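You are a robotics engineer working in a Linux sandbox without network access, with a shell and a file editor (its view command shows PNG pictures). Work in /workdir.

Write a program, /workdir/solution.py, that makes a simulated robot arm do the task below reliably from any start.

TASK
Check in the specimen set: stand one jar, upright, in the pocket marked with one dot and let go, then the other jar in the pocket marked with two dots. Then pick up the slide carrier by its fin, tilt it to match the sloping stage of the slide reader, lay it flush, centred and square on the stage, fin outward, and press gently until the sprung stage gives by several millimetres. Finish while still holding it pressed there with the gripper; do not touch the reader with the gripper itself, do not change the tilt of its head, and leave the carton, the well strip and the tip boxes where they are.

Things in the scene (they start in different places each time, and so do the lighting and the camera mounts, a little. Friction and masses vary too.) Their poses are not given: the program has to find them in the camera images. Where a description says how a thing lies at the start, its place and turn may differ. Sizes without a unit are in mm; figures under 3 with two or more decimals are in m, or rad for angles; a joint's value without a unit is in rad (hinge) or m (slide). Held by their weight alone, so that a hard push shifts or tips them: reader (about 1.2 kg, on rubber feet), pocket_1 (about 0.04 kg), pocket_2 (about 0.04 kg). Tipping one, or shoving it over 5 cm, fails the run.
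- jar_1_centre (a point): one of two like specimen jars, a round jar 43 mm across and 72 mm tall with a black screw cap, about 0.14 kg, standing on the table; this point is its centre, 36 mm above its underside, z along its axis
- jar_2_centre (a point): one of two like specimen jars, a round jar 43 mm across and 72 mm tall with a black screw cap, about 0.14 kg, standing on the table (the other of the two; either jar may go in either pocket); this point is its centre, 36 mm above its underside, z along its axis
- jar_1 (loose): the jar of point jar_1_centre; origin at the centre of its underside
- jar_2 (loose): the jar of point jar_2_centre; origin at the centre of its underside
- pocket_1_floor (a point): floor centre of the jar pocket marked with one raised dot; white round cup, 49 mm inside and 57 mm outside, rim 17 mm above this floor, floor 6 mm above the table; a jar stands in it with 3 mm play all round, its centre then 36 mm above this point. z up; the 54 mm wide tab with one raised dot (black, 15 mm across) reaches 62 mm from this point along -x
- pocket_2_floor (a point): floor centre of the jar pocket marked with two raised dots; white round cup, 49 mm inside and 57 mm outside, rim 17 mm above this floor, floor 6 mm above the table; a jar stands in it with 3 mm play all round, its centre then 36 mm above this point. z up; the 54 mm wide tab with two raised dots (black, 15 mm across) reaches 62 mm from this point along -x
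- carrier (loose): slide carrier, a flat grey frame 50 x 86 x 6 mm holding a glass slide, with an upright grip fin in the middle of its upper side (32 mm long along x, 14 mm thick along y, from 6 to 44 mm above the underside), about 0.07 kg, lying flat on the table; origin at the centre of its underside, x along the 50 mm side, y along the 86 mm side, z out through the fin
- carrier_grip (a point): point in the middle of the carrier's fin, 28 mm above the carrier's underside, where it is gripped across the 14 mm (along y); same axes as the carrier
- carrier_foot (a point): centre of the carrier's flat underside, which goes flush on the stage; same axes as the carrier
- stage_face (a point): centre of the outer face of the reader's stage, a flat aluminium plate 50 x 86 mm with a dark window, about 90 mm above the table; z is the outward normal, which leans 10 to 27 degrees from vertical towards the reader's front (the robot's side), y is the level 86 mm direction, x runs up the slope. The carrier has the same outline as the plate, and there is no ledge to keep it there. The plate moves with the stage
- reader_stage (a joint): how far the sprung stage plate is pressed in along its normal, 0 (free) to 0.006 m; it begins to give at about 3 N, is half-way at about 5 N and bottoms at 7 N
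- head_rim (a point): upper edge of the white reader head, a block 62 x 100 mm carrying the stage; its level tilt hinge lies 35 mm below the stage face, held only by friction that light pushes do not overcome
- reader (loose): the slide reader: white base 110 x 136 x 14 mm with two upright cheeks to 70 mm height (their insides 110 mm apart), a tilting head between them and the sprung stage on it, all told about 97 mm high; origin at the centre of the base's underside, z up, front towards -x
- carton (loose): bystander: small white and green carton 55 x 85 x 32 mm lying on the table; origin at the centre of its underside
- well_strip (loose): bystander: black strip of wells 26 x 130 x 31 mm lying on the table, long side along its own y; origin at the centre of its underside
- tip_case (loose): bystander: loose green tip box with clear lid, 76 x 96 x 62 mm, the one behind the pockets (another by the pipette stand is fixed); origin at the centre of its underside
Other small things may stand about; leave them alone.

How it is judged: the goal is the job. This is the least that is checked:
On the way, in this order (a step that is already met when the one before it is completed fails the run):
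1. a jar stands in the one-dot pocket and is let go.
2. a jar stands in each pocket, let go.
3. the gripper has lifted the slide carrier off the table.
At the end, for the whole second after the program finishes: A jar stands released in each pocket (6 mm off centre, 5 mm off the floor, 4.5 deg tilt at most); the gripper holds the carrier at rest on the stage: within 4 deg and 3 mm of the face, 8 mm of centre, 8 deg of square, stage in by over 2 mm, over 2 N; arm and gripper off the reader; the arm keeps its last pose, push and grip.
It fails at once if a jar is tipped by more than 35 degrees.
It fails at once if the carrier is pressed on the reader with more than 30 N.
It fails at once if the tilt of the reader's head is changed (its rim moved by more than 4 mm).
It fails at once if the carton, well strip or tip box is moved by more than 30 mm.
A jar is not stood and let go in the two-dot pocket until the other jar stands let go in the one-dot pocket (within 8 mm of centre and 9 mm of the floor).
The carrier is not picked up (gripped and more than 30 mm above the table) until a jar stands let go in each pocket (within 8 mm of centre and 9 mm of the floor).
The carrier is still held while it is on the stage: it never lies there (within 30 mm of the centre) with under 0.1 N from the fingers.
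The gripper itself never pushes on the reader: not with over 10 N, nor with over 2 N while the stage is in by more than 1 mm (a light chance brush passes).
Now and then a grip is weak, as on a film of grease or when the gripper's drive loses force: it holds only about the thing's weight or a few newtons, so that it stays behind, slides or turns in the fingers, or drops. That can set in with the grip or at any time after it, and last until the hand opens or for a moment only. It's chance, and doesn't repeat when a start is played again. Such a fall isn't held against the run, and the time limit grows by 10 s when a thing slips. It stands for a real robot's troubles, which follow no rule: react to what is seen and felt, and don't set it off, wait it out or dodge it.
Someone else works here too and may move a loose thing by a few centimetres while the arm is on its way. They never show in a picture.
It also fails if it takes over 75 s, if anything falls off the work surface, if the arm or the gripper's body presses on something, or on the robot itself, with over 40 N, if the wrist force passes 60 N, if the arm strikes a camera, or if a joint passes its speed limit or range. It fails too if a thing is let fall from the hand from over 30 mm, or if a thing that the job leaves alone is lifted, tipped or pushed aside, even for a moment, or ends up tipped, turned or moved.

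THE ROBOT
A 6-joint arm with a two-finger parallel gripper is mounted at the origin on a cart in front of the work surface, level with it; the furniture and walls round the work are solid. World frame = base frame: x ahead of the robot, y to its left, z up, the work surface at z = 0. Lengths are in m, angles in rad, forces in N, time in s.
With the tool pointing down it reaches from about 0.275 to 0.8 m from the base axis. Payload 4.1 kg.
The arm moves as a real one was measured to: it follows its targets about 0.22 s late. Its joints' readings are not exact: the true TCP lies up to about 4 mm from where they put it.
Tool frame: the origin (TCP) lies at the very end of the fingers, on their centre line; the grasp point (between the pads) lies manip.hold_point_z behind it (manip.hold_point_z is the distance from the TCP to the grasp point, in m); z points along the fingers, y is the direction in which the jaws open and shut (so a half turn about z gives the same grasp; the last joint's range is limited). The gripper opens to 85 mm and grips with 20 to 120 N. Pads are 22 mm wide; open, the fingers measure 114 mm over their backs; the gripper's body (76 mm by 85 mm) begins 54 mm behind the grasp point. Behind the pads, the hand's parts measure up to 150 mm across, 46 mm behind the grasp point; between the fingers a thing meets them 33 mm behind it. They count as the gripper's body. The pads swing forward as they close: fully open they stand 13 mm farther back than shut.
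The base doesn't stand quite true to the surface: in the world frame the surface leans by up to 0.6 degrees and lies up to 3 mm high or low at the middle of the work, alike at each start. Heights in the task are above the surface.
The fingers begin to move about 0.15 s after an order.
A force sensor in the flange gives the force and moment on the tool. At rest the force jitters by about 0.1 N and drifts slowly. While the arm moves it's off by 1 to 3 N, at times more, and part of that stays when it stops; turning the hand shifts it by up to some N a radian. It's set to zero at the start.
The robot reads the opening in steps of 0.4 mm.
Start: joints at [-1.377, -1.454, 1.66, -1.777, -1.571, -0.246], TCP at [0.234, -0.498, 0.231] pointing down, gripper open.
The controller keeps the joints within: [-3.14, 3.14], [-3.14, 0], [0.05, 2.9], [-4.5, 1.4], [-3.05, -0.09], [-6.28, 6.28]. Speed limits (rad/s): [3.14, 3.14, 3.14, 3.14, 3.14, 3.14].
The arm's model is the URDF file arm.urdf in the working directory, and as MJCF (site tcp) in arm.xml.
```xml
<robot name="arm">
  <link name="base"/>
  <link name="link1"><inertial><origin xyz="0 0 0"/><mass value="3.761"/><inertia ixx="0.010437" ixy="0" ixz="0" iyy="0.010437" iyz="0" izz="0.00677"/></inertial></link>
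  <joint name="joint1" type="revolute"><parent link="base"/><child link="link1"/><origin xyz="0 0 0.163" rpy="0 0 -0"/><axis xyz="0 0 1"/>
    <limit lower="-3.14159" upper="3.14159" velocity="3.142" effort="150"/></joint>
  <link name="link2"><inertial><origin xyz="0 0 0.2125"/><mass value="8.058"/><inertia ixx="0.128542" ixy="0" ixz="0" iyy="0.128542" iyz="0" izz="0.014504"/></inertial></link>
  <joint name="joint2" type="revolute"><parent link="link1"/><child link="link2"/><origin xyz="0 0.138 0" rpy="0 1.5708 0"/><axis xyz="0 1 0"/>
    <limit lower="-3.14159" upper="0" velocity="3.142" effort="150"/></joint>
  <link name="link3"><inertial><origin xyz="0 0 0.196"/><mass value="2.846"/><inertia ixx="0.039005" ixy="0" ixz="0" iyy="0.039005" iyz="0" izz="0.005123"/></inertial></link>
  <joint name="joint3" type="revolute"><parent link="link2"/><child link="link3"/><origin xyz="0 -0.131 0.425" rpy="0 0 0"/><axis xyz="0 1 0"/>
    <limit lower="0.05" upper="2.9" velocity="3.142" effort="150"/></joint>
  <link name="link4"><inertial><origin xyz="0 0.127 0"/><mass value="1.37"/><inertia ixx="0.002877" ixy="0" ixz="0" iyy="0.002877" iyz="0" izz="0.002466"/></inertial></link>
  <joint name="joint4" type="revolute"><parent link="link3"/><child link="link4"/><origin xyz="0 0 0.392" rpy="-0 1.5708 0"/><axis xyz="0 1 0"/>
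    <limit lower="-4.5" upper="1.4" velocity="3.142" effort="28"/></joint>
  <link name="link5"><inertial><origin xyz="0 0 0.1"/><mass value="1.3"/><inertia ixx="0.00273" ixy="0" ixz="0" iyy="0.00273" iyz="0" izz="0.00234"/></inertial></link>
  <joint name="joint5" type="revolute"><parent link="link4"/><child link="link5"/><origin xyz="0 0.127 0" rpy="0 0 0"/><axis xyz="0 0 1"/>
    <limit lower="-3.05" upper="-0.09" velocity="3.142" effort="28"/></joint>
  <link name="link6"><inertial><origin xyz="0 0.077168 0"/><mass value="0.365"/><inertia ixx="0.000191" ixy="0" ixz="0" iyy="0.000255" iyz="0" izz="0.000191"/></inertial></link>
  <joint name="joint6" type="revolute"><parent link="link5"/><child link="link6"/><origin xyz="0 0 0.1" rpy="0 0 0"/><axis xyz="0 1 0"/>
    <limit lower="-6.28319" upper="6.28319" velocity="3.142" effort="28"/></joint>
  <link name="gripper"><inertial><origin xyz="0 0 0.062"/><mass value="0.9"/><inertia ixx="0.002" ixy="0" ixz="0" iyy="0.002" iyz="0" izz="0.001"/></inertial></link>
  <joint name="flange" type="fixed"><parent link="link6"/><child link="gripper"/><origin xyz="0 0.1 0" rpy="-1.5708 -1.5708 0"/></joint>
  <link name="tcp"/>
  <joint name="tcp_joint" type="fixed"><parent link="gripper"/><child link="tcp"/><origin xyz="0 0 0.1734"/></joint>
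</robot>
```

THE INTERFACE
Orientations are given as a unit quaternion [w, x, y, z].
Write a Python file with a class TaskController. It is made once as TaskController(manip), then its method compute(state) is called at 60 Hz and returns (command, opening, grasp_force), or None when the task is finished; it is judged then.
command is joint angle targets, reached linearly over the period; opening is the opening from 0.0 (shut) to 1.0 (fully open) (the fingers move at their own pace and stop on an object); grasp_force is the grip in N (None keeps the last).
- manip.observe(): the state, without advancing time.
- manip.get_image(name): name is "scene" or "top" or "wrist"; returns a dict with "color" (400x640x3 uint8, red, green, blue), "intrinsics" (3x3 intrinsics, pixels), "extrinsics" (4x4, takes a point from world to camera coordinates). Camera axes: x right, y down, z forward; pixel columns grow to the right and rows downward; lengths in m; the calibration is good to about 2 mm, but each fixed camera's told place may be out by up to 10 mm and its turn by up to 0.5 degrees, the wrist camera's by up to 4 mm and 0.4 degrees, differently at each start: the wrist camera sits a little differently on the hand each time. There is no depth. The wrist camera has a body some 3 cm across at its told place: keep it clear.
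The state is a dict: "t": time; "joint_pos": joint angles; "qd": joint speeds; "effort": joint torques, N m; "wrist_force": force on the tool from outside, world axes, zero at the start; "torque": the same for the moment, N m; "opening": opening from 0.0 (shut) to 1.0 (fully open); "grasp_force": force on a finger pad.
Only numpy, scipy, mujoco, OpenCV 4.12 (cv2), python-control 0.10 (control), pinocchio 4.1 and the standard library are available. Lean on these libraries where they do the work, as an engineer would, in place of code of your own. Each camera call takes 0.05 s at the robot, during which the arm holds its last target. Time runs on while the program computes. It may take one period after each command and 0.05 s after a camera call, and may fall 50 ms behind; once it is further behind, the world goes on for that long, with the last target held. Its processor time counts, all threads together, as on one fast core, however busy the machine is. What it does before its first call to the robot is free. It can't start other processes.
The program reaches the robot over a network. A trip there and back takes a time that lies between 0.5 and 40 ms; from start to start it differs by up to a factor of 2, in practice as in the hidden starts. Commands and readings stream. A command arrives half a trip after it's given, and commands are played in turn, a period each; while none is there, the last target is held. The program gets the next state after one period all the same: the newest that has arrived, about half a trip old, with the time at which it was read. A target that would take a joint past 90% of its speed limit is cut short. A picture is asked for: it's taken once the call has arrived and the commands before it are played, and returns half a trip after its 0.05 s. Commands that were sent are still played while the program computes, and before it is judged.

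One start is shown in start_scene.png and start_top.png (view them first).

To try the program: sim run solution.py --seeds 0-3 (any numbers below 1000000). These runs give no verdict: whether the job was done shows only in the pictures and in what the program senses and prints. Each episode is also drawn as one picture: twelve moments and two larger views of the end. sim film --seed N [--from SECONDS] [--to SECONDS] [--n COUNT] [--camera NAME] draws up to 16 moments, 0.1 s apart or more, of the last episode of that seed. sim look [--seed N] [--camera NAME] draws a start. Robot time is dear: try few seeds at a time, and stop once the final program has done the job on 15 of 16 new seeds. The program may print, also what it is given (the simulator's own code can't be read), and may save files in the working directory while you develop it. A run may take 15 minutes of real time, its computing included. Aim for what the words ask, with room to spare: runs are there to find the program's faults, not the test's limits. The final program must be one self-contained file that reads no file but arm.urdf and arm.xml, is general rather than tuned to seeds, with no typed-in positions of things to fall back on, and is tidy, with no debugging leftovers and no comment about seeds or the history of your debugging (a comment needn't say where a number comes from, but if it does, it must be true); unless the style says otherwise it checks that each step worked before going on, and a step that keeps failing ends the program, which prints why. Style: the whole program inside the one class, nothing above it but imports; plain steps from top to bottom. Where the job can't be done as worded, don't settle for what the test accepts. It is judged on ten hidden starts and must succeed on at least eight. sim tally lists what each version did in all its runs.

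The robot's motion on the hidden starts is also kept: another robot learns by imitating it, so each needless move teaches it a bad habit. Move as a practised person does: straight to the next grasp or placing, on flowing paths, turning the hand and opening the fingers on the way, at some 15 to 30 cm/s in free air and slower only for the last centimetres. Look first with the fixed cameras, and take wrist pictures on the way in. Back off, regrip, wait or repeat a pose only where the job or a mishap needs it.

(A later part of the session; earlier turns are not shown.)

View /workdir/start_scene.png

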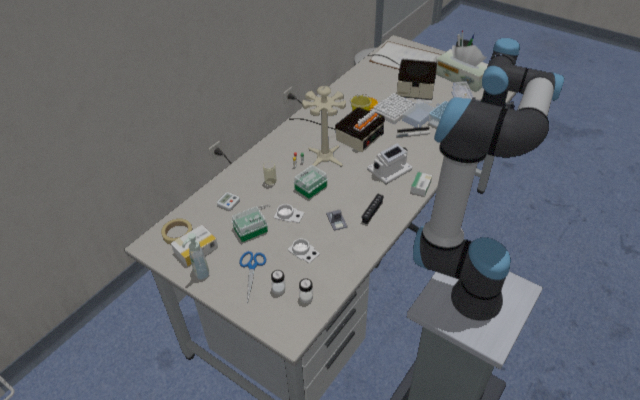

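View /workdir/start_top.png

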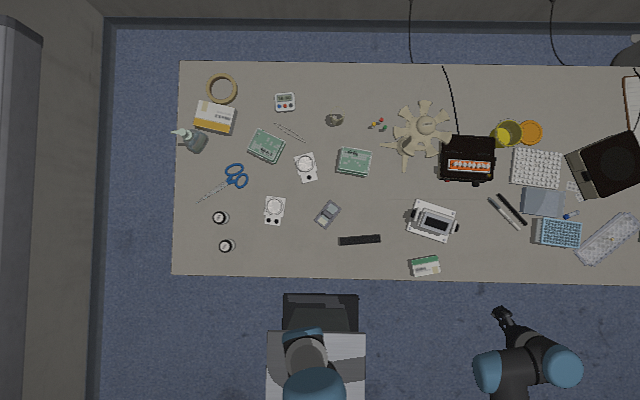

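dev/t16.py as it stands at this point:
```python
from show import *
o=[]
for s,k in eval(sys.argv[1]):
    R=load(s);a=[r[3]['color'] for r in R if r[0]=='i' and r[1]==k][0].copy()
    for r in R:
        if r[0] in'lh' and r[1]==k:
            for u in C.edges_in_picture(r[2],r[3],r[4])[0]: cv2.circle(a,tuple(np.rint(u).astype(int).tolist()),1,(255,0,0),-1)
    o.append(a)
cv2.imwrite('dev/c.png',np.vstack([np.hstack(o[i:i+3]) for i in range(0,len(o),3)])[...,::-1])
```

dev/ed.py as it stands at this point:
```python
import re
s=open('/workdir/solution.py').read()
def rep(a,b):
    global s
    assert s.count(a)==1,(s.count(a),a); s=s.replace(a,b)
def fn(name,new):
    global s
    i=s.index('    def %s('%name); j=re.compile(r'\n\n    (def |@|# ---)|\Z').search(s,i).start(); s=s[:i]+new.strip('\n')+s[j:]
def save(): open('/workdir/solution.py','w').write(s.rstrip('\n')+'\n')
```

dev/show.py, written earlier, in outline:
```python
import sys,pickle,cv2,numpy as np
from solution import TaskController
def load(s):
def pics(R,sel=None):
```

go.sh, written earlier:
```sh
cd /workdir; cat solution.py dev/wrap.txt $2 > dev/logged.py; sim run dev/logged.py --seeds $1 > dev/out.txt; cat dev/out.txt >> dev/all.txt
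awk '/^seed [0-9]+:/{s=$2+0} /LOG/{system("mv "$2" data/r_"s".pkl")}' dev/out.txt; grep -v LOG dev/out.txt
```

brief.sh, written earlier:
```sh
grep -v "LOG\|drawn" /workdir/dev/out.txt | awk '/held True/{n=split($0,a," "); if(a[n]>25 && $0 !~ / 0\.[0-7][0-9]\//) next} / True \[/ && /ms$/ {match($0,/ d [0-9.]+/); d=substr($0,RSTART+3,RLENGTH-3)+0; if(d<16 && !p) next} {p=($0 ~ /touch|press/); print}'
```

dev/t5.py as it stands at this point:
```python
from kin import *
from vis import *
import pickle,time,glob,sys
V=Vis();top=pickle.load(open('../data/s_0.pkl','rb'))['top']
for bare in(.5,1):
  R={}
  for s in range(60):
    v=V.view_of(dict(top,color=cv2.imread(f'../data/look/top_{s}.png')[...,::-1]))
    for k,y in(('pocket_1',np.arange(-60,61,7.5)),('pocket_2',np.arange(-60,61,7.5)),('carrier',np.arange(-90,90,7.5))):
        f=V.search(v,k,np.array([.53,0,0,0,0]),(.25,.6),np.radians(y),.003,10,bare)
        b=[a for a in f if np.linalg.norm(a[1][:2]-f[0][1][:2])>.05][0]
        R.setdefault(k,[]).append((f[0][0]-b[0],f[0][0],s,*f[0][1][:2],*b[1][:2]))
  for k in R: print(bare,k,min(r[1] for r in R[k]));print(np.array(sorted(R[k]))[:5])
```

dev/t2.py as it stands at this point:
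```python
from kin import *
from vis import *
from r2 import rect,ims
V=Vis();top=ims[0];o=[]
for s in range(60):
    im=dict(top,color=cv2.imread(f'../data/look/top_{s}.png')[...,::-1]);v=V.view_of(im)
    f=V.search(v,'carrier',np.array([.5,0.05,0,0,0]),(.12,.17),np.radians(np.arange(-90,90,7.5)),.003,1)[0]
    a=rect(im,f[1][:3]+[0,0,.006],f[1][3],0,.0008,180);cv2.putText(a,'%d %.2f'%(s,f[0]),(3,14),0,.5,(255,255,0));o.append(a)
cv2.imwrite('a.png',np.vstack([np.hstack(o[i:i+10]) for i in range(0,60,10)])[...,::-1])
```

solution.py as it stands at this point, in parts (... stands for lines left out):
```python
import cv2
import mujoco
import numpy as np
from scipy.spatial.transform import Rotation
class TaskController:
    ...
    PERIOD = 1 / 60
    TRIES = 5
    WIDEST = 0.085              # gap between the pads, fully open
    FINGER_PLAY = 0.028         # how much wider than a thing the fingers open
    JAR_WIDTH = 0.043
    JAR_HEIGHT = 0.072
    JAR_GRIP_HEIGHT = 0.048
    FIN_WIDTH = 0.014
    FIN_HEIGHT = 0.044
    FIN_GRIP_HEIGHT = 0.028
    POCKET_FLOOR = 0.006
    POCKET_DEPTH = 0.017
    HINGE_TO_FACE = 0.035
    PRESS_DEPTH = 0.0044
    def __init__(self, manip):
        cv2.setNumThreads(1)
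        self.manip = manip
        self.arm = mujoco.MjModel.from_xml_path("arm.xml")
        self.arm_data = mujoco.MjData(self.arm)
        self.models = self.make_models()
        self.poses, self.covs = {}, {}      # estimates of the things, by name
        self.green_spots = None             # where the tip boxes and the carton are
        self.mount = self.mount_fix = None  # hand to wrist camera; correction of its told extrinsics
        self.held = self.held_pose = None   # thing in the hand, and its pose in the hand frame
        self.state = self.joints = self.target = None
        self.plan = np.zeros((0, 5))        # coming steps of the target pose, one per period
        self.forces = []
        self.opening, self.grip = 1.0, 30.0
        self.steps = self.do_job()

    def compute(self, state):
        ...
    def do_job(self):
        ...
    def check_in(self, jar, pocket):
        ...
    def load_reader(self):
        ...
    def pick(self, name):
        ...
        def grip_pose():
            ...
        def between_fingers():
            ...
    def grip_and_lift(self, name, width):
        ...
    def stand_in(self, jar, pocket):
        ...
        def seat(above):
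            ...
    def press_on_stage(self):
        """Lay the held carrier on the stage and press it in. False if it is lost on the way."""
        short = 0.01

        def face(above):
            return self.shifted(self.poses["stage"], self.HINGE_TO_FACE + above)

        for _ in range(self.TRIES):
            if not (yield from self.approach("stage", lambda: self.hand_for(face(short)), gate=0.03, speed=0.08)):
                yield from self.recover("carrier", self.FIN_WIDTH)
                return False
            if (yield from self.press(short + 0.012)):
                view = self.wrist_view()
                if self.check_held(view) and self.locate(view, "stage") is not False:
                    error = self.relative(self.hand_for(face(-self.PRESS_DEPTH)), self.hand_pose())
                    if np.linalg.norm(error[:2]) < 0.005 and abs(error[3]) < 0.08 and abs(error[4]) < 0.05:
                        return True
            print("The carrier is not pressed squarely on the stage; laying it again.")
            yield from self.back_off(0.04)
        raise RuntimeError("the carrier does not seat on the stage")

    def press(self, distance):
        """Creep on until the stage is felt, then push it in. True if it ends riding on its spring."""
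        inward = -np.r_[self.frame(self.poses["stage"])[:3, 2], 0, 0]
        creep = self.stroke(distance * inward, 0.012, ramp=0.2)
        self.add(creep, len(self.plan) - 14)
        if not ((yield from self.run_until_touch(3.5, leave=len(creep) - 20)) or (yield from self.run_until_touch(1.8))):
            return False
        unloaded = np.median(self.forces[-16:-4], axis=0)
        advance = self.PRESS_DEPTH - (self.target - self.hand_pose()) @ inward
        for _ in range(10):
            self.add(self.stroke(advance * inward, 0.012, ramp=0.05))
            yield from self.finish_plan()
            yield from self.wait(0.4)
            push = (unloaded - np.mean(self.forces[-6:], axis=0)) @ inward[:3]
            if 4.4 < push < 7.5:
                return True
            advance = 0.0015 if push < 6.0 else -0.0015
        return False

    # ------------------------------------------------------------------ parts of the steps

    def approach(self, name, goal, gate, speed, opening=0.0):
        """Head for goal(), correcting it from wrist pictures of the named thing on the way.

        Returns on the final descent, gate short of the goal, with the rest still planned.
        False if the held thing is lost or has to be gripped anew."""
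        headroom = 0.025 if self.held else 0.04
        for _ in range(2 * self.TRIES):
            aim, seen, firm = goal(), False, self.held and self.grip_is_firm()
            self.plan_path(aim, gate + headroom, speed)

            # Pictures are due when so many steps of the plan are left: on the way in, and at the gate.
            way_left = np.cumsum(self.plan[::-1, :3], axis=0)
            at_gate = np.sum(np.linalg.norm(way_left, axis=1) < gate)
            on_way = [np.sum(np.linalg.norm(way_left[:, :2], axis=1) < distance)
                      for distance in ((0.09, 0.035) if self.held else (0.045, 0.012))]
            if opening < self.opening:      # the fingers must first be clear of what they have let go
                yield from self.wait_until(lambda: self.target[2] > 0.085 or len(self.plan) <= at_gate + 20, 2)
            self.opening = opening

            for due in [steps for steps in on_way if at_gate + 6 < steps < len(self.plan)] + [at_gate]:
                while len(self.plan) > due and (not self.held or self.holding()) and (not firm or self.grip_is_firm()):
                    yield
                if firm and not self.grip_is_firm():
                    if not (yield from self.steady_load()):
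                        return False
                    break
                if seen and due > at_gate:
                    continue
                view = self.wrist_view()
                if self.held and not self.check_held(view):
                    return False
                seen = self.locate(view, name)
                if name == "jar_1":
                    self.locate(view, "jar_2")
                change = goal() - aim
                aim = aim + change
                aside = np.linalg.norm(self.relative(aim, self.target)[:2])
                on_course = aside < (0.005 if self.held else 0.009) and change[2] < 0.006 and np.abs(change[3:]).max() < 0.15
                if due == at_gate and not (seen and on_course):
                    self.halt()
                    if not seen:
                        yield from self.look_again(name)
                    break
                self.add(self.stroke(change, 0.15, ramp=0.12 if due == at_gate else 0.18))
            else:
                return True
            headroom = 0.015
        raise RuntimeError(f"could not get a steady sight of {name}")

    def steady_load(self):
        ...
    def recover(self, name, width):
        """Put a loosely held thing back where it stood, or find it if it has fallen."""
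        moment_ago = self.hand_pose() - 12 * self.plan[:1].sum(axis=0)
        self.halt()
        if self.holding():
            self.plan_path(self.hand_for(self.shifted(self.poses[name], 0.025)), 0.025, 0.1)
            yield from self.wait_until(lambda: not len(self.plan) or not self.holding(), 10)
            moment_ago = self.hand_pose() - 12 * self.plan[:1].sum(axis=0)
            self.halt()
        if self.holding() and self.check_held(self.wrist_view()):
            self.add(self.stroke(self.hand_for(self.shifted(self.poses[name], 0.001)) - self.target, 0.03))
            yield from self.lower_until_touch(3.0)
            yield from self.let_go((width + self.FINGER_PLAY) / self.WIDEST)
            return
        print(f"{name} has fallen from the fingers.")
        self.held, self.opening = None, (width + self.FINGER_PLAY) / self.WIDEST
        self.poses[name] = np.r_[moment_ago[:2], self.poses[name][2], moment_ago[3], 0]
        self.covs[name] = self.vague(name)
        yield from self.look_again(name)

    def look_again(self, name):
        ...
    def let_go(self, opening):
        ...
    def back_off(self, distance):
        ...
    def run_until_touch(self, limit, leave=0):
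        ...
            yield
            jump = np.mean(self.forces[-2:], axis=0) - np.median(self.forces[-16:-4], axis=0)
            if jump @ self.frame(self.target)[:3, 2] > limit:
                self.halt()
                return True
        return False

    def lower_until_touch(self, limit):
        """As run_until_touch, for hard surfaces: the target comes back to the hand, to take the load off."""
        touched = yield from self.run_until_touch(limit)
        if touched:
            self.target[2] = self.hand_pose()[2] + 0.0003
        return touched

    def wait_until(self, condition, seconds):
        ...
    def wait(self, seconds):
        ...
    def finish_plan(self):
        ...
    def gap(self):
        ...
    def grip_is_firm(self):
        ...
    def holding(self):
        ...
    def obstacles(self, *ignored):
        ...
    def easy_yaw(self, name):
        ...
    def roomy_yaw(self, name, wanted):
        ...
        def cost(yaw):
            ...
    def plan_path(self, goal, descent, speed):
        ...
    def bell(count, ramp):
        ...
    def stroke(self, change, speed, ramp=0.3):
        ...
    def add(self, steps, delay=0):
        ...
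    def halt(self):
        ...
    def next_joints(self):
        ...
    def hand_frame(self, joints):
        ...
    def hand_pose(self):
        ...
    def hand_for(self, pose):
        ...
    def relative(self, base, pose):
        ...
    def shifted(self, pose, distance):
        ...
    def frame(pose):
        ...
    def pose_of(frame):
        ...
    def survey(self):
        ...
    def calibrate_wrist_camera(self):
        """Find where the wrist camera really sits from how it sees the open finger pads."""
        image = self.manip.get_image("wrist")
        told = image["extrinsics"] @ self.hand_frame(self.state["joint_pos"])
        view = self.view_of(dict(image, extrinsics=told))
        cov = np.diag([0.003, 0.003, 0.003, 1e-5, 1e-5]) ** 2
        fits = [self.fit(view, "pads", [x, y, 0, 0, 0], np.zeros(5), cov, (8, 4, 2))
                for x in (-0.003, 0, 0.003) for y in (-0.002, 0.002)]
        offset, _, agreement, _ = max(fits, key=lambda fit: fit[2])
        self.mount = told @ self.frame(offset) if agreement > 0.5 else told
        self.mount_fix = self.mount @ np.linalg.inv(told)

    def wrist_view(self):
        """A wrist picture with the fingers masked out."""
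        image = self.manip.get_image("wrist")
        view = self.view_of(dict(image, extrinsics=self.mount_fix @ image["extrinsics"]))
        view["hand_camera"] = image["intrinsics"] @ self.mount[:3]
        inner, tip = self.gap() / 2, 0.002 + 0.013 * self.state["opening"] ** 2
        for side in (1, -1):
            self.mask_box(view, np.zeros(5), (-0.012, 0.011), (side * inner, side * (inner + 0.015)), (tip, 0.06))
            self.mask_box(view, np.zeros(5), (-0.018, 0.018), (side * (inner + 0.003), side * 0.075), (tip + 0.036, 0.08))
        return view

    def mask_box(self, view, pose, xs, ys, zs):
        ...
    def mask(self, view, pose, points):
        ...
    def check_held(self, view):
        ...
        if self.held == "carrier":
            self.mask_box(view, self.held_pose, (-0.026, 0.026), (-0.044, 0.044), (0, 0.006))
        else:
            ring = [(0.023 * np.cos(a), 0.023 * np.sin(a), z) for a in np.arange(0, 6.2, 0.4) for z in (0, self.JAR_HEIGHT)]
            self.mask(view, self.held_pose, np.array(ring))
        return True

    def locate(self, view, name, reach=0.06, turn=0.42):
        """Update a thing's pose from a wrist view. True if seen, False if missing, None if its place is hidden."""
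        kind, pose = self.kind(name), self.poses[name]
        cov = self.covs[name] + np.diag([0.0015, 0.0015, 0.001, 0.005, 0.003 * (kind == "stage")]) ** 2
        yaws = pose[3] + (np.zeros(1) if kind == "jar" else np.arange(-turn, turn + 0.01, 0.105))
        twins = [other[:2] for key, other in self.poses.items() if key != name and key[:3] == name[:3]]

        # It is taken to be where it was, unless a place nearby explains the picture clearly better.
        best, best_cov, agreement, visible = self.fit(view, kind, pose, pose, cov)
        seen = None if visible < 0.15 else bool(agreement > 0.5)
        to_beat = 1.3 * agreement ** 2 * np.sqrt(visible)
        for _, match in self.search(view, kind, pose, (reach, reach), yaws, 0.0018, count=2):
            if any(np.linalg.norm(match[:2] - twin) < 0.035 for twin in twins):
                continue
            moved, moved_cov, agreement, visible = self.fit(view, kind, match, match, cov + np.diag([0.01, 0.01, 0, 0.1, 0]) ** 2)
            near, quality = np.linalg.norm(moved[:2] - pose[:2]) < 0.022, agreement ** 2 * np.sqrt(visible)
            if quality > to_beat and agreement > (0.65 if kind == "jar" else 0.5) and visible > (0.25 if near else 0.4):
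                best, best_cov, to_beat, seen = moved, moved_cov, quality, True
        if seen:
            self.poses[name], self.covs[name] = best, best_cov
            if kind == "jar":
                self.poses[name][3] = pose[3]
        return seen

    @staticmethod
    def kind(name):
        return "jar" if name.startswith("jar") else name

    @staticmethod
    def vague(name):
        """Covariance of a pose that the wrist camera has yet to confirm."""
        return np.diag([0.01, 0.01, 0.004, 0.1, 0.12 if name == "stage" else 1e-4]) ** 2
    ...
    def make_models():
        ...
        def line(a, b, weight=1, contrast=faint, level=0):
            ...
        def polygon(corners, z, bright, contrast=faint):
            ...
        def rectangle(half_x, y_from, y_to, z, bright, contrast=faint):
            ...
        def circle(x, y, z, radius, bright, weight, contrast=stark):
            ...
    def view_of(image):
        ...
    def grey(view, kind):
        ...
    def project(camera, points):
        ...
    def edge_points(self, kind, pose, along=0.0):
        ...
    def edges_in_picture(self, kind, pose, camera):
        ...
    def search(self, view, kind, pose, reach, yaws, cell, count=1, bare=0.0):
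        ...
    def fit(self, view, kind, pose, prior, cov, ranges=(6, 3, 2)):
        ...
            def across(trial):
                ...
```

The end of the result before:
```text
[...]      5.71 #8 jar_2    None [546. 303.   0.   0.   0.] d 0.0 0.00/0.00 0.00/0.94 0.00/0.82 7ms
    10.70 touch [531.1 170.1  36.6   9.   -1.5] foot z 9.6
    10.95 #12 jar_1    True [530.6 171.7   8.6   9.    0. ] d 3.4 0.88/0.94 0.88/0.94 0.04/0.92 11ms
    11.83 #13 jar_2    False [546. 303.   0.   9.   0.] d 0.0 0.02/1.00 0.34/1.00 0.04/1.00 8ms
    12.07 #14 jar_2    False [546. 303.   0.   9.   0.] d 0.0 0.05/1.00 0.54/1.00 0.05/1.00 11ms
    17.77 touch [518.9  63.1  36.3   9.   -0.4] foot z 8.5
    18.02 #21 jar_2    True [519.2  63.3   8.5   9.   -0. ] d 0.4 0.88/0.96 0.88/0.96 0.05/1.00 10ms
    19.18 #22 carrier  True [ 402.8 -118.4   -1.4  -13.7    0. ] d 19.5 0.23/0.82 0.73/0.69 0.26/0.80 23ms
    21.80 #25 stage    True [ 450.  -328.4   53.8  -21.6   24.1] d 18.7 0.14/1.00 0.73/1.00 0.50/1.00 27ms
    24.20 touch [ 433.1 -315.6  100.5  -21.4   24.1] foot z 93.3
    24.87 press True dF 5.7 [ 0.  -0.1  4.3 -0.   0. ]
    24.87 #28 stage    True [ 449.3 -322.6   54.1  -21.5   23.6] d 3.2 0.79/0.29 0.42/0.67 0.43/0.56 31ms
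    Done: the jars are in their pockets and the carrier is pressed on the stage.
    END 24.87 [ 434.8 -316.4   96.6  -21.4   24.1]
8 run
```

```bash
cd /workdir/dev; awk '/^seed (15|19|17):/{p=1} /^seed (16|18):/{p=0} p' out.txt | grep "^seed\|stage\|carrier\|pocket" | cut -c1-130; python t16.py "((15,4),(15,15),(15,21),(15,22),(15,23),(15,25),(19,25),(19,26),(19,28))"; python show.py 17 "[20]" 19 23
```

View /workdir/dev/c.png

```text
seed 15: stopped at 33.87 s: the force at the wrist passed 60 N (33.87 s, 0.72 s of it while the program computed)
     7.61 #8 pocket_1 True [553.5  -8.6   2.    3.7  -0. ] d 8.8 0.23/0.98 0.68/0.94 0.27/1.00 27ms
     8.54 #9 pocket_1 True [552.2  -0.9   2.2   3.9  -0. ] d 7.8 0.32/0.41 0.22/1.00 0.92/0.38 27ms
     9.41 #10 pocket_1 True [552.2  -0.9   2.5   3.9  -0. ] d 0.0 0.96/0.41 0.95/0.41 0.09/1.00 31ms
    14.52 #15 pocket_2 False [582.  186.    0.    7.5   0. ] d 0.0 0.12/0.80 0.49/0.79 0.15/0.86 27ms
    14.82 #16 pocket_2 False [582.  186.    0.    7.5   0. ] d 0.0 0.16/0.99 0.42/1.00 0.22/1.00 27ms
    15.33 #17 pocket_2 True [578.9 182.6   4.6  11.1  -0. ] d 4.5 0.98/0.52 0.97/0.52 0.28/0.79 27ms
    17.57 #19 carrier  True [565.6  87.7   5.8 -87.1  -0. ] d 5.5 0.36/1.00 0.51/1.00 0.28/1.00 31ms
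    18.34 #20 carrier  True [567.8  90.    5.7 -86.2   0. ] d 3.2 0.85/0.93 0.85/0.93 0.39/0.94 27ms
    21.51 #22 stage    True [ 566.1 -353.1   54.3   -3.8   27.3] d 5.5 0.72/1.00 0.68/1.00 0.44/1.00 27ms
    22.31 #23 stage    False [ 566.1 -353.1   54.3   -3.8   27.3] d 0.0 0.48/0.29 0.08/0.73 0.06/1.00 32ms
    Looking for stage again.
    23.52 #24 stage    False [ 566.1 -353.1   54.3   -3.8   27.3] d 0.0 0.18/0.85 0.40/1.00 0.39/1.00 115ms
    24.64 #25 stage    True [ 672.9 -460.4   54.8   -2.8   27.2] d 151.4 0.14/0.85 0.65/1.00 0.60/1.00 119ms
    25.30 #26 stage    True [ 673.6 -460.5   54.3   -2.8   27.3] d 0.7 0.51/1.00 0.58/1.00 0.54/1.00 27ms
    25.92 #27 stage    True [ 673.3 -459.7   54.4   -2.8   27.3] d 0.8 0.61/0.58 0.53/0.59 0.44/0.73 31ms
    The carrier is not pressed squarely on the stage; laying it again.
    33.25 #28 stage    True [ 673.4 -459.5   54.2   -2.7   27.3] d 0.2 0.57/0.59 0.45/0.72 0.33/0.75 27ms
seed 17: ran (24.09 s, 0.6 s of it while the program computed)
     6.80 #7 pocket_1 True [586.3  63.1   3.9  10.2  -0. ] d 9.3 0.06/1.00 0.90/1.00 0.41/1.00 28ms
     7.75 #8 pocket_1 True [585.6  65.2   3.8  10.2  -0. ] d 2.1 0.94/0.34 0.21/0.99 0.24/0.91 27ms
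    12.60 #13 pocket_2 True [701.6 157.2   2.5  -8.9  -0. ] d 9.6 0.05/0.77 0.97/0.74 0.27/0.80 27ms
    13.35 #14 pocket_2 True [699.7 158.    2.9  -8.8   0. ] d 2.1 0.95/0.30 0.22/0.64 0.12/0.85 27ms
    16.09 #16 carrier  True [451.5 -36.6   6.4  81.5  -0. ] d 12.4 0.32/0.66 0.75/0.72 0.49/0.72 27ms
    16.68 #17 carrier  True [452.6 -35.9   6.9  81.5  -0. ] d 1.3 0.85/0.94 0.85/0.94 0.34/0.95 27ms
    19.09 #19 stage    True [ 480.3 -335.1   55.    -8.    15.8] d 12.8 0.10/0.51 0.80/0.72 0.16/0.88 27ms
    19.89 #20 stage    True [ 479.8 -330.2   57.5   -8.2   15.1] d 4.9 0.68/0.58 0.95/0.58 0.58/0.58 31ms
    20.59 #21 stage    True [ 479.6 -330.3   58.1   -8.2   14.9] d 0.2 0.96/0.59 0.96/0.59 0.58/0.59 31ms
    22.52 #22 stage    True [ 480.  -330.2   58.7   -8.2   14.9] d 0.3 1.00/0.29 0.41/0.71 0.30/0.70 31ms
    Done: the jars are in their pockets and the carrier is pressed on the stage.
seed 19: ran (26.47 s, 0.62 s of it while the program computed)
     8.40 #10 pocket_1 True [534.4 168.2   5.7  -7.5   0. ] d 15.8 0.12/1.00 0.60/1.00 0.31/1.00 27ms
     9.34 #11 pocket_1 True [533.9 170.9   5.7  -7.4   0. ] d 2.7 0.94/0.36 0.97/0.36 0.14/0.94 31ms
    15.60 #19 pocket_2 True [517.6  61.1   2.4   3.   -0. ] d 15.1 0.04/0.85 0.54/0.59 0.14/1.00 27ms
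    16.56 #20 pocket_2 True [519.5  63.5   3.2   3.    0. ] d 3.1 0.93/0.33 0.92/0.33 0.04/1.00 31ms
    19.18 #22 carrier  True [ 402.8 -118.4   -1.4  -13.7    0. ] d 19.5 0.23/0.82 0.73/0.69 0.26/0.80 23ms
    19.77 #23 carrier  True [ 407.1 -115.6    2.5  -13.9    0. ] d 5.1 0.54/0.95 0.87/0.95 0.30/0.95 24ms
    21.80 #25 stage    True [ 450.  -328.4   53.8  -21.6   24.1] d 18.7 0.14/1.00 0.73/1.00 0.50/1.00 27ms
    22.57 #26 stage    True [ 449.3 -322.5   53.9  -21.4   24.1] d 6.0 0.48/0.29 0.82/0.29 0.36/0.42 28ms
    23.34 #27 stage    True [ 452.4 -323.5   54.1  -21.6   24.1] d 3.2 0.41/0.60 0.59/0.62 0.17/0.73 34ms
    24.87 #28 stage    True [ 449.3 -322.6   54.1  -21.5   23.6] d 3.2 0.79/0.29 0.42/0.67 0.43/0.56 31ms
    Done: the jars are in their pockets and the carrier is pressed on the stage.
seed 12 drawn, picture: /workdir/pics/film_38_12.png
seed 13 drawn, picture: /workdir/pics/film_38_13.png
seed 14 drawn, picture: /workdir/pics/film_38_14.png
seed 15 drawn, picture: /workdir/pics/film_38_15.png
seed 16 drawn, picture: /workdir/pics/film_38_16.png
seed 17 drawn, picture: /workdir/pics/film_38_17.png
seed 18 drawn, picture: /workdir/pics/film_38_18.png
seed 19 drawn, picture: /workdir/pics/film_38_19.png
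```

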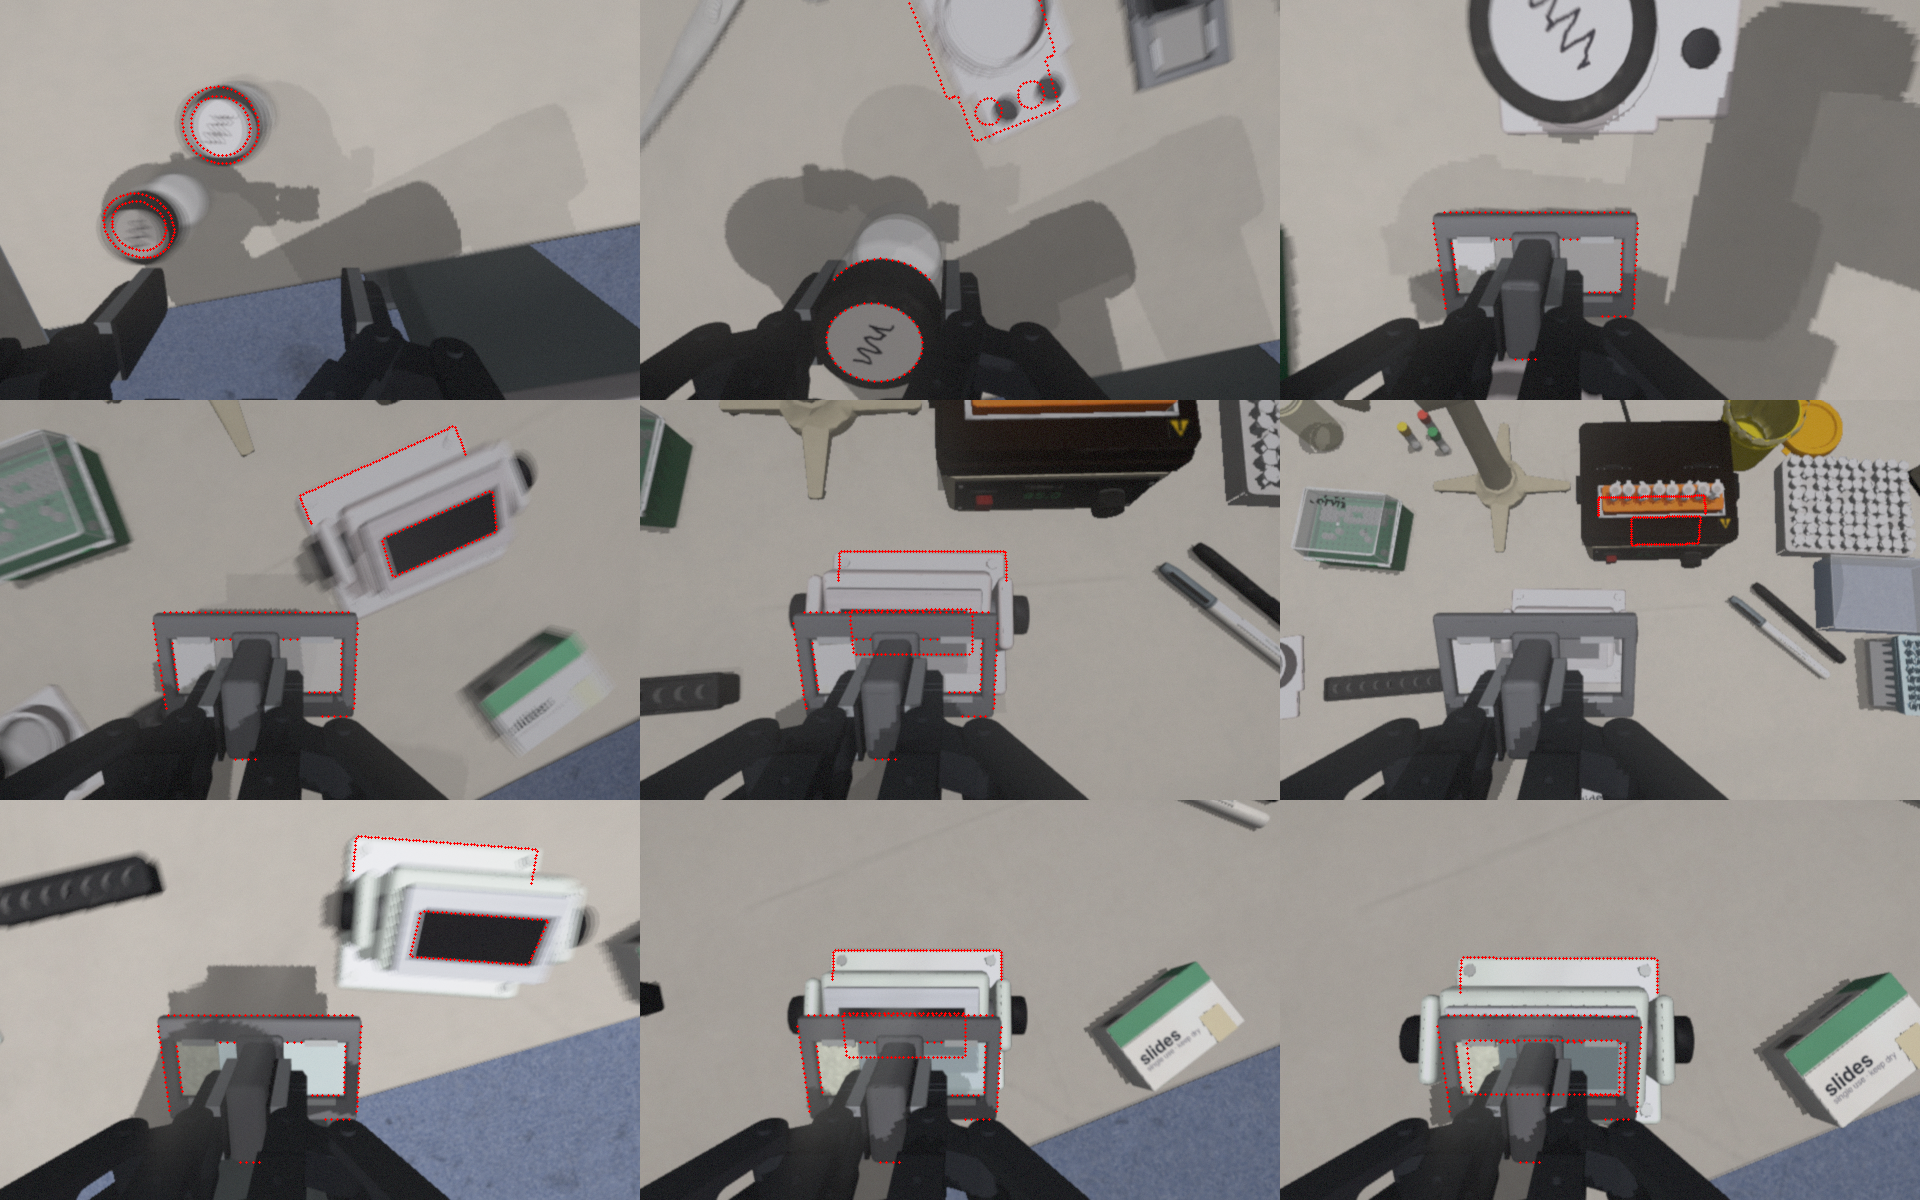

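```bash
cd /workdir/dev; python - <<'E'
import ed
from ed import *
rep('''        view = self.view_of(dict(image, extrinsics=self.mount_fix @ image["extrinsics"]))
''','''        # A picture taken on the move is smeared back along the way; its middle is where the camera just was.
        joints = np.array(self.state["joint_pos"])
        moved = np.linalg.inv(self.hand_frame(joints - self.HALF_EXPOSURE * np.array(self.state["qd"]))) @ self.hand_frame(joints)
        view = self.view_of(dict(image, extrinsics=self.mount @ moved @ np.linalg.inv(self.told_mount) @ image["extrinsics"]))
        view["smear"] = np.linalg.norm(moved[:3, 3]) + 0.1 * Rotation.from_matrix(moved[:3, :3]).magnitude()
''')
rep("self.mount = self.mount_fix = None  # hand to wrist camera; correction of its told extrinsics","self.mount = self.told_mount = None  # hand to wrist camera, as measured and as told")
rep('''        self.mount = told @ self.frame(offset) if agreement > 0.5 else told
        self.mount_fix = self.mount @ np.linalg.inv(told)
''','''        self.told_mount, self.mount = told, told @ self.frame(offset) if agreement > 0.5 else told
''')
rep("    TRIES = 5\n","    HALF_EXPOSURE = 0.014\n    TRIES = 5\n")
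fn('locate','''
    def locate(self, view, name, reach=0.06, turn=0.42):
        """Update a thing's pose from a wrist view. True if seen, False if missing, None if its place is hidden."""
        kind, pose = self.kind(name), self.poses[name]
        tilts = kind == "stage"
        cov = self.covs[name] + np.diag([0.0015, 0.0015, 0.001, 0.005, 0.003 * tilts]) ** 2
        wide_cov = cov + np.diag([0.01, 0.01, 0.002, 0.1, 0]) ** 2
        yaws = pose[3] + (np.zeros(1) if kind == "jar" else np.arange(-turn, turn + 0.01, 0.105))
        twins = [other[:2] for key, other in self.poses.items() if key != name and key[:3] == name[:3]]
        least_near, least_far = {"jar": (0.6, 0.68), "stage": (0.6, 0.8), "carrier": (0.5, 0.55)}.get(kind, (0.5, 0.65))

        # It is taken to be where it was, unless another place explains the picture clearly better.
        best, best_cov, agreement, visible = self.fit(view, kind, pose, pose, cov)
        seen = None if visible < 0.24 else bool(agreement > least_near)
        to_beat = 1.3 * agreement ** 2 * np.sqrt(visible)
        for _, match in self.search(view, kind, pose, (reach, reach), yaws, 0.0018, count=2):
            if any(np.linalg.norm(match[:2] - twin) < 0.035 for twin in twins):
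                continue
            moved, moved_cov, agreement, visible = self.fit(view, kind, match, match, wide_cov)
            near, quality = np.linalg.norm(moved[:2] - pose[:2]) < 0.022, agreement ** 2 * np.sqrt(visible)
            if quality > to_beat and (agreement > least_near and visible > 0.24 if near else agreement > least_far and visible > 0.4):
                best, best_cov, to_beat, seen = moved, moved_cov, quality, True
        if seen:
            self.poses[name] = np.r_[best[:3], pose[3], 0] if kind == "jar" else best
            self.covs[name] = best_cov + np.diag(view["smear"] * np.array([1.5, 1.5, 1.5, 10, 8 * tilts])) ** 2
        return seen
''')
fn('look_again','''
    def look_again(self, name, reach=0.07, turn=0.63):
        """Draw up and back for a clear view of a thing that is not where it was expected."""
        print(f"Looking for {name} again.")
        top = self.shifted(self.poses[name], self.models[self.kind(name)][0, 2])[:3]
        for in_sight in ((0.04, 0, -0.11), (0.05, 0, -0.18)):
            way = top - self.frame(self.target)[:3, :3] @ in_sight - self.target[:3]
            self.add(self.stroke([0, 0, way[2], 0, 0], 0.2))
            self.add(self.stroke([*way[:2], 0, 0, 0], 0.2), len(self.plan) // 2)
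            yield from self.finish_plan()
            yield from self.wait(0.1)
            view = self.wrist_view()
            if self.held and not self.check_held(view) or self.locate(view, name, reach, turn):
                return
        raise RuntimeError(f"{name} is not to be seen standing near its last place")
''')
rep('''        self.covs[name] = self.vague(name)
        yield from self.look_again(name)''','''        self.covs[name] = self.vague(name)
        yield from self.look_again(name, reach=0.12, turn=np.pi / 2)''')
rep("gate=0.03, speed=0.08","gate=0.045, speed=0.09")
fn('press','''
    def press(self, distance):
        """Creep on until the stage is felt, then push it in. True if it ends riding on its spring."""
        inward = -np.r_[self.frame(self.poses["stage"])[:3, 2], 0, 0]
        creep = self.stroke(distance * inward, 0.012, ramp=0.2)
        self.add(creep, len(self.plan) - 14)
        too_early = yield from self.lower_until_touch(4.5, leave=len(creep) - 20)
        if too_early or not (yield from self.run_until_touch(1.8)):
            return False
        unloaded = np.median(self.forces[-16:-4], axis=0)

        def push(readings):
            return (unloaded - np.mean(self.forces[-readings:], axis=0)) @ inward[:3]

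        advance = self.PRESS_DEPTH - (self.target - self.hand_pose()) @ inward
        for _ in range(10):
            self.add(self.stroke(advance * inward, 0.012, ramp=0.05))
            if (yield from self.wait_until(lambda: advance > 0 and push(1) > 9.0, len(self.plan) * self.PERIOD + 0.4)):
                self.halt()
                self.target -= ((self.target - self.hand_pose()) @ inward) * inward
            elif 4.4 < push(6) < 7.5:
                return True
            advance = 0.0015 if push(1) < 6.0 else -0.0015
        return False
''')
rep("def lower_until_touch(self, limit):","def lower_until_touch(self, limit, leave=0):")
rep("touched = yield from self.run_until_touch(limit)","touched = yield from self.run_until_touch(limit, leave)")
rep('if name == "jar_1":','if name == "jar_1":     # the other jar may have been moved into the fingers\' way')
save()
E
cat > t17.py <<'E'
from show import *
top=pickle.load(open('data/s_0.pkl','rb'))['top'];o=[]
for s in range(60):
    v=C.view_of(dict(top,color=cv2.imread(f'data/look/top_{s}.png')[...,::-1]));y=np.radians(np.arange(-90,90,7.5))
    c=C.search(v,'carrier',np.array([.5,.03,0,0,0]),(.12,.17),y,.003,bare=.8)[0][1]
    P=[C.search(v,k,np.array([.6,.1,0,0,0]),(.2,.3),y[8:17],.003,bare=.6)[0][1] for k in('pocket_1','pocket_2')]
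    for p in P:
        r=abs(C.relative(c,p)[:2])*1e3
        if r[0]<45:o.append((round(r[1]),round(r[0]),s))
print(sorted(o)[:10])
E
python t17.py; sed -i 's/grep -v "LOG/grep -v "jar_2    None\\|LOG/' brief.sh; for s in 15 19; do bash go.sh $s | grep -v "held True\|None\|drawn"|cut -c1-130; done
```

```text
[(124, 6, 11), (130, 28, 20), (133, 13, 9), (138, 14, 39), (143, 36, 56), (157, 8, 46), (158, 5, 48), (179, 7, 52), (192, 33, 4), (197, 17, 51)]
seed 15: ran (26.87 s, 0.58 s of it while the program computed)
  peaks (forces smoothed over 0.04 s; joint_speed as a share of its limit): {'wrist_N': 11.19, 'joint_speed': 0.46}
  printed:
     3.89 #4 jar_1    False [414. 336.   0.  -6.   0.] d 0.0 0.28/0.96 0.53/0.94 8ms
     3.89 #4 jar_2    False [459. 276.   0.   0.   0.] d 0.0 0.30/1.00 0.42/1.00 7ms
     4.13 #5 jar_1    False [414. 336.   0.  -6.   0.] d 0.0 0.48/1.00 0.58/1.00 0.07/1.00 8ms
     4.13 #5 jar_2    True [457.3 272.2   0.9   0.    0. ] d 4.2 0.60/1.00 0.60/1.00 7ms
     4.55 #6 jar_1    True [410.1 331.5   4.3 -11.    0. ] d 5.9 0.12/1.00 0.83/1.00 0.06/1.00 8ms
     4.55 #6 jar_2    True [457.1 269.7   2.1   0.    0. ] d 2.5 0.89/1.00 0.90/1.00 7ms
     7.58 #8 pocket_1 True [552.6  -5.5   1.8   3.9  -0. ] d 6.0 0.52/0.95 0.68/0.93 0.27/1.00 23ms
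     8.53 #9 pocket_1 True [552.4  -1.1   3.9   3.9  -0. ] d 4.4 0.33/0.41 0.96/0.40 0.15/1.00 27ms
     9.67 touch [551.1  -1.6  38.  -31.   -0.6] foot z 10.0
     9.90 #10 jar_1    True [552.4  -0.4  10.1 -31.    0. ] d 0.7 0.87/0.85 0.87/0.85 0.08/0.99 8ms
    11.31 #11 jar_2    True [456.7 271.3   2.9  -9.6   0. ] d 1.6 0.79/0.47 0.07/0.99 0.79/0.47 7ms
    11.89 #12 jar_2    True [455.9 271.9   4.2  -9.6   0. ] d 1.0 0.85/1.00 0.85/1.00 0.07/1.00 7ms
    13.78 #14 pocket_2 False [582.  186.    0.    7.5   0. ] d 0.0 0.09/0.80 0.39/0.80 0.19/0.75 23ms
    14.07 #15 pocket_2 False [582.  186.    0.    7.5   0. ] d 0.0 0.13/1.00 0.44/1.00 0.23/1.00 27ms
    14.59 #16 pocket_2 True [578.8 182.7   5.7  11.2  -0. ] d 4.6 0.96/0.53 0.96/0.53 0.32/0.81 23ms
    15.78 touch [577.3 183.   39.6 -29.6  -1.4] foot z 11.1
    16.01 #17 jar_2    True [577.  183.2  10.6 -29.6   0. ] d 1.9 0.86/0.96 0.86/0.96 0.24/0.95 8ms
    16.93 #18 carrier  True [567.3  90.4   6.8 -84.6  -0. ] d 2.6 0.61/1.00 0.59/1.00 0.24/1.00 19ms
    17.70 #19 carrier  True [567.8  90.1   7.2 -85.7   0. ] d 0.6 0.85/0.95 0.84/0.95 0.34/0.95 23ms
    20.87 #21 stage    True [ 564.9 -349.7   54.    -4.2   27. ] d 1.9 0.68/1.00 0.73/1.00 0.43/1.00 27ms
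    21.63 #22 stage    True [ 563.4 -349.5   57.5   -4.5   27. ] d 1.5 0.80/0.29 0.80/0.29 0.24/0.56 27ms
    22.32 #23 stage    True [ 563.2 -349.2   58.8   -4.6   23.5] d 0.4 0.87/0.65 0.87/0.65 0.57/0.65 28ms
    23.19 #24 stage    True [ 563.1 -349.3   59.2   -4.6   23.4] d 0.1 0.93/0.62 0.91/0.62 0.57/0.62 27ms
    24.59 touch [ 544.6 -347.7  101.1   -4.6   23.4] foot z 91.7
    25.29 press True dF 5.1 [ 0.1 -0.1 -2.7  0.   0. ]
    25.29 #25 stage    True [ 564.2 -349.6   59.3   -4.7   23.5] d 1.2 0.89/0.29 0.13/0.71 0.05/1.00 27ms
    Done: the jars are in their pockets and the carrier is pressed on the stage.
    END 25.29 [ 546.5 -348.    97.4   -4.6   23.5]
1 run
seed 19: ran (28.02 s, 0.59 s of it while the program computed)
  peaks (forces smoothed over 0.04 s; joint_speed as a share of its limit): {'wrist_N': 14.63, 'joint_speed': 0.3}
  printed:
     4.27 #4 jar_1    False [384. 444.   0.   9.   0.] d 0.0 0.06/1.00 0.40/1.00 0.06/1.00 7ms
     4.52 #5 jar_1    True [372.1 434.2   0.2   9.    0. ] d 15.4 0.02/1.00 0.63/1.00 0.01/1.00 8ms
     4.94 #6 jar_1    True [373.1 435.3   2.5   9.    0. ] d 1.5 0.91/1.00 0.91/1.00 0.08/1.00 7ms
     7.48 #8 pocket_1 True [532.6 170.9   4.9  -7.3  -0. ] d 14.1 0.05/1.00 0.58/1.00 0.24/1.00 27ms
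     8.44 #9 pocket_1 True [533.5 171.3   5.2  -7.4  -0. ] d 0.9 0.99/0.38 0.99/0.38 0.15/0.95 27ms
     9.76 touch [531.8 170.6  36.5   9.   -1.9] foot z 9.6
    10.01 #10 jar_1    True [531.2 171.9   8.9   9.    0. ] d 2.4 0.87/0.96 0.87/0.96 0.06/0.92 8ms
    10.88 #11 jar_2    False [546. 303.   0.   9.   0.] d 0.0 0.05/1.00 0.33/1.00 0.03/1.00 8ms
    11.12 #12 jar_2    False [546. 303.   0.   9.   0.] d 0.0 0.05/1.00 0.60/1.00 0.04/1.00 7ms
    11.56 #13 jar_2    True [534.6 294.9   2.3   9.    0. ] d 14.0 0.07/1.00 0.78/1.00 0.09/0.78 7ms
    11.95 #14 jar_2    True [534.5 295.    2.6   9.    0. ] d 0.2 0.87/1.00 0.87/1.00 0.08/0.88 8ms
    12.28 #15 jar_2    True [534.9 295.2   1.9   9.    0. ] d 0.4 0.92/1.00 0.92/1.00 0.09/1.00 8ms
    14.65 #17 pocket_2 False [528.  72.   0.   0.   0.] d 0.0 0.06/0.92 0.44/0.58 0.13/1.00 24ms
    14.96 #18 pocket_2 False [528.  72.   0.   0.   0.] d 0.0 0.10/0.81 0.50/0.64 0.30/0.49 27ms
    15.69 #19 pocket_2 True [519.4  63.5   3.9   3.1   0. ] d 12.1 0.10/0.32 0.06/0.91 0.98/0.25 23ms
    16.57 #20 pocket_2 True [519.5  63.6   4.2   3.    0. ] d 0.1 0.95/0.31 0.95/0.31 0.05/1.00 23ms
    17.88 touch [519.5  63.4  36.1   9.   -0.3] foot z 8.5
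    18.12 #21 jar_2    True [519.4  63.4   8.6   9.    0. ] d 0.2 0.86/0.96 0.86/0.96 0.05/0.96 11ms
    19.29 #22 carrier  True [ 405.4 -115.5   -1.6  -13.2    0. ] d 15.6 0.25/0.82 0.69/0.68 0.32/0.79 24ms
    19.88 #23 carrier  True [ 407.3 -115.6    4.7  -13.9    0. ] d 1.9 0.86/0.94 0.86/0.94 0.37/0.95 22ms
    20.45 #24 carrier  True [ 407.4 -115.6    4.3  -13.9    0. ] d 0.1 0.85/0.93 0.85/0.93 0.36/0.95 23ms
    22.72 #26 stage    True [ 449.8 -324.3   50.7  -21.4   23.7] d 15.4 0.35/1.00 0.73/1.00 0.48/1.00 27ms
    23.45 #27 stage    True [ 448.9 -321.5   56.5  -21.7   18.9] d 2.9 0.78/0.61 0.95/0.60 0.55/0.61 27ms
    24.07 #28 stage    True [ 448.6 -321.5   58.   -21.6   18.5] d 0.4 0.98/0.64 0.98/0.64 0.57/0.64 27ms
    25.73 touch [ 435.3 -315.9  101.4  -21.5   18.5] foot z 92.2
    26.42 press True dF 5.4 [ 0.1 -0.  -2.7  0.   0. ]
    26.42 #29 stage    True [ 448.9 -322.    57.5  -21.5   18.6] d 0.6 0.95/0.29 0.08/0.72 0.23/0.44 27ms
    Done: the jars are in their pockets and the carrier is pressed on the stage.
    END 26.42 [ 436.7 -316.5   97.4  -21.5   18.5]
1 run
```

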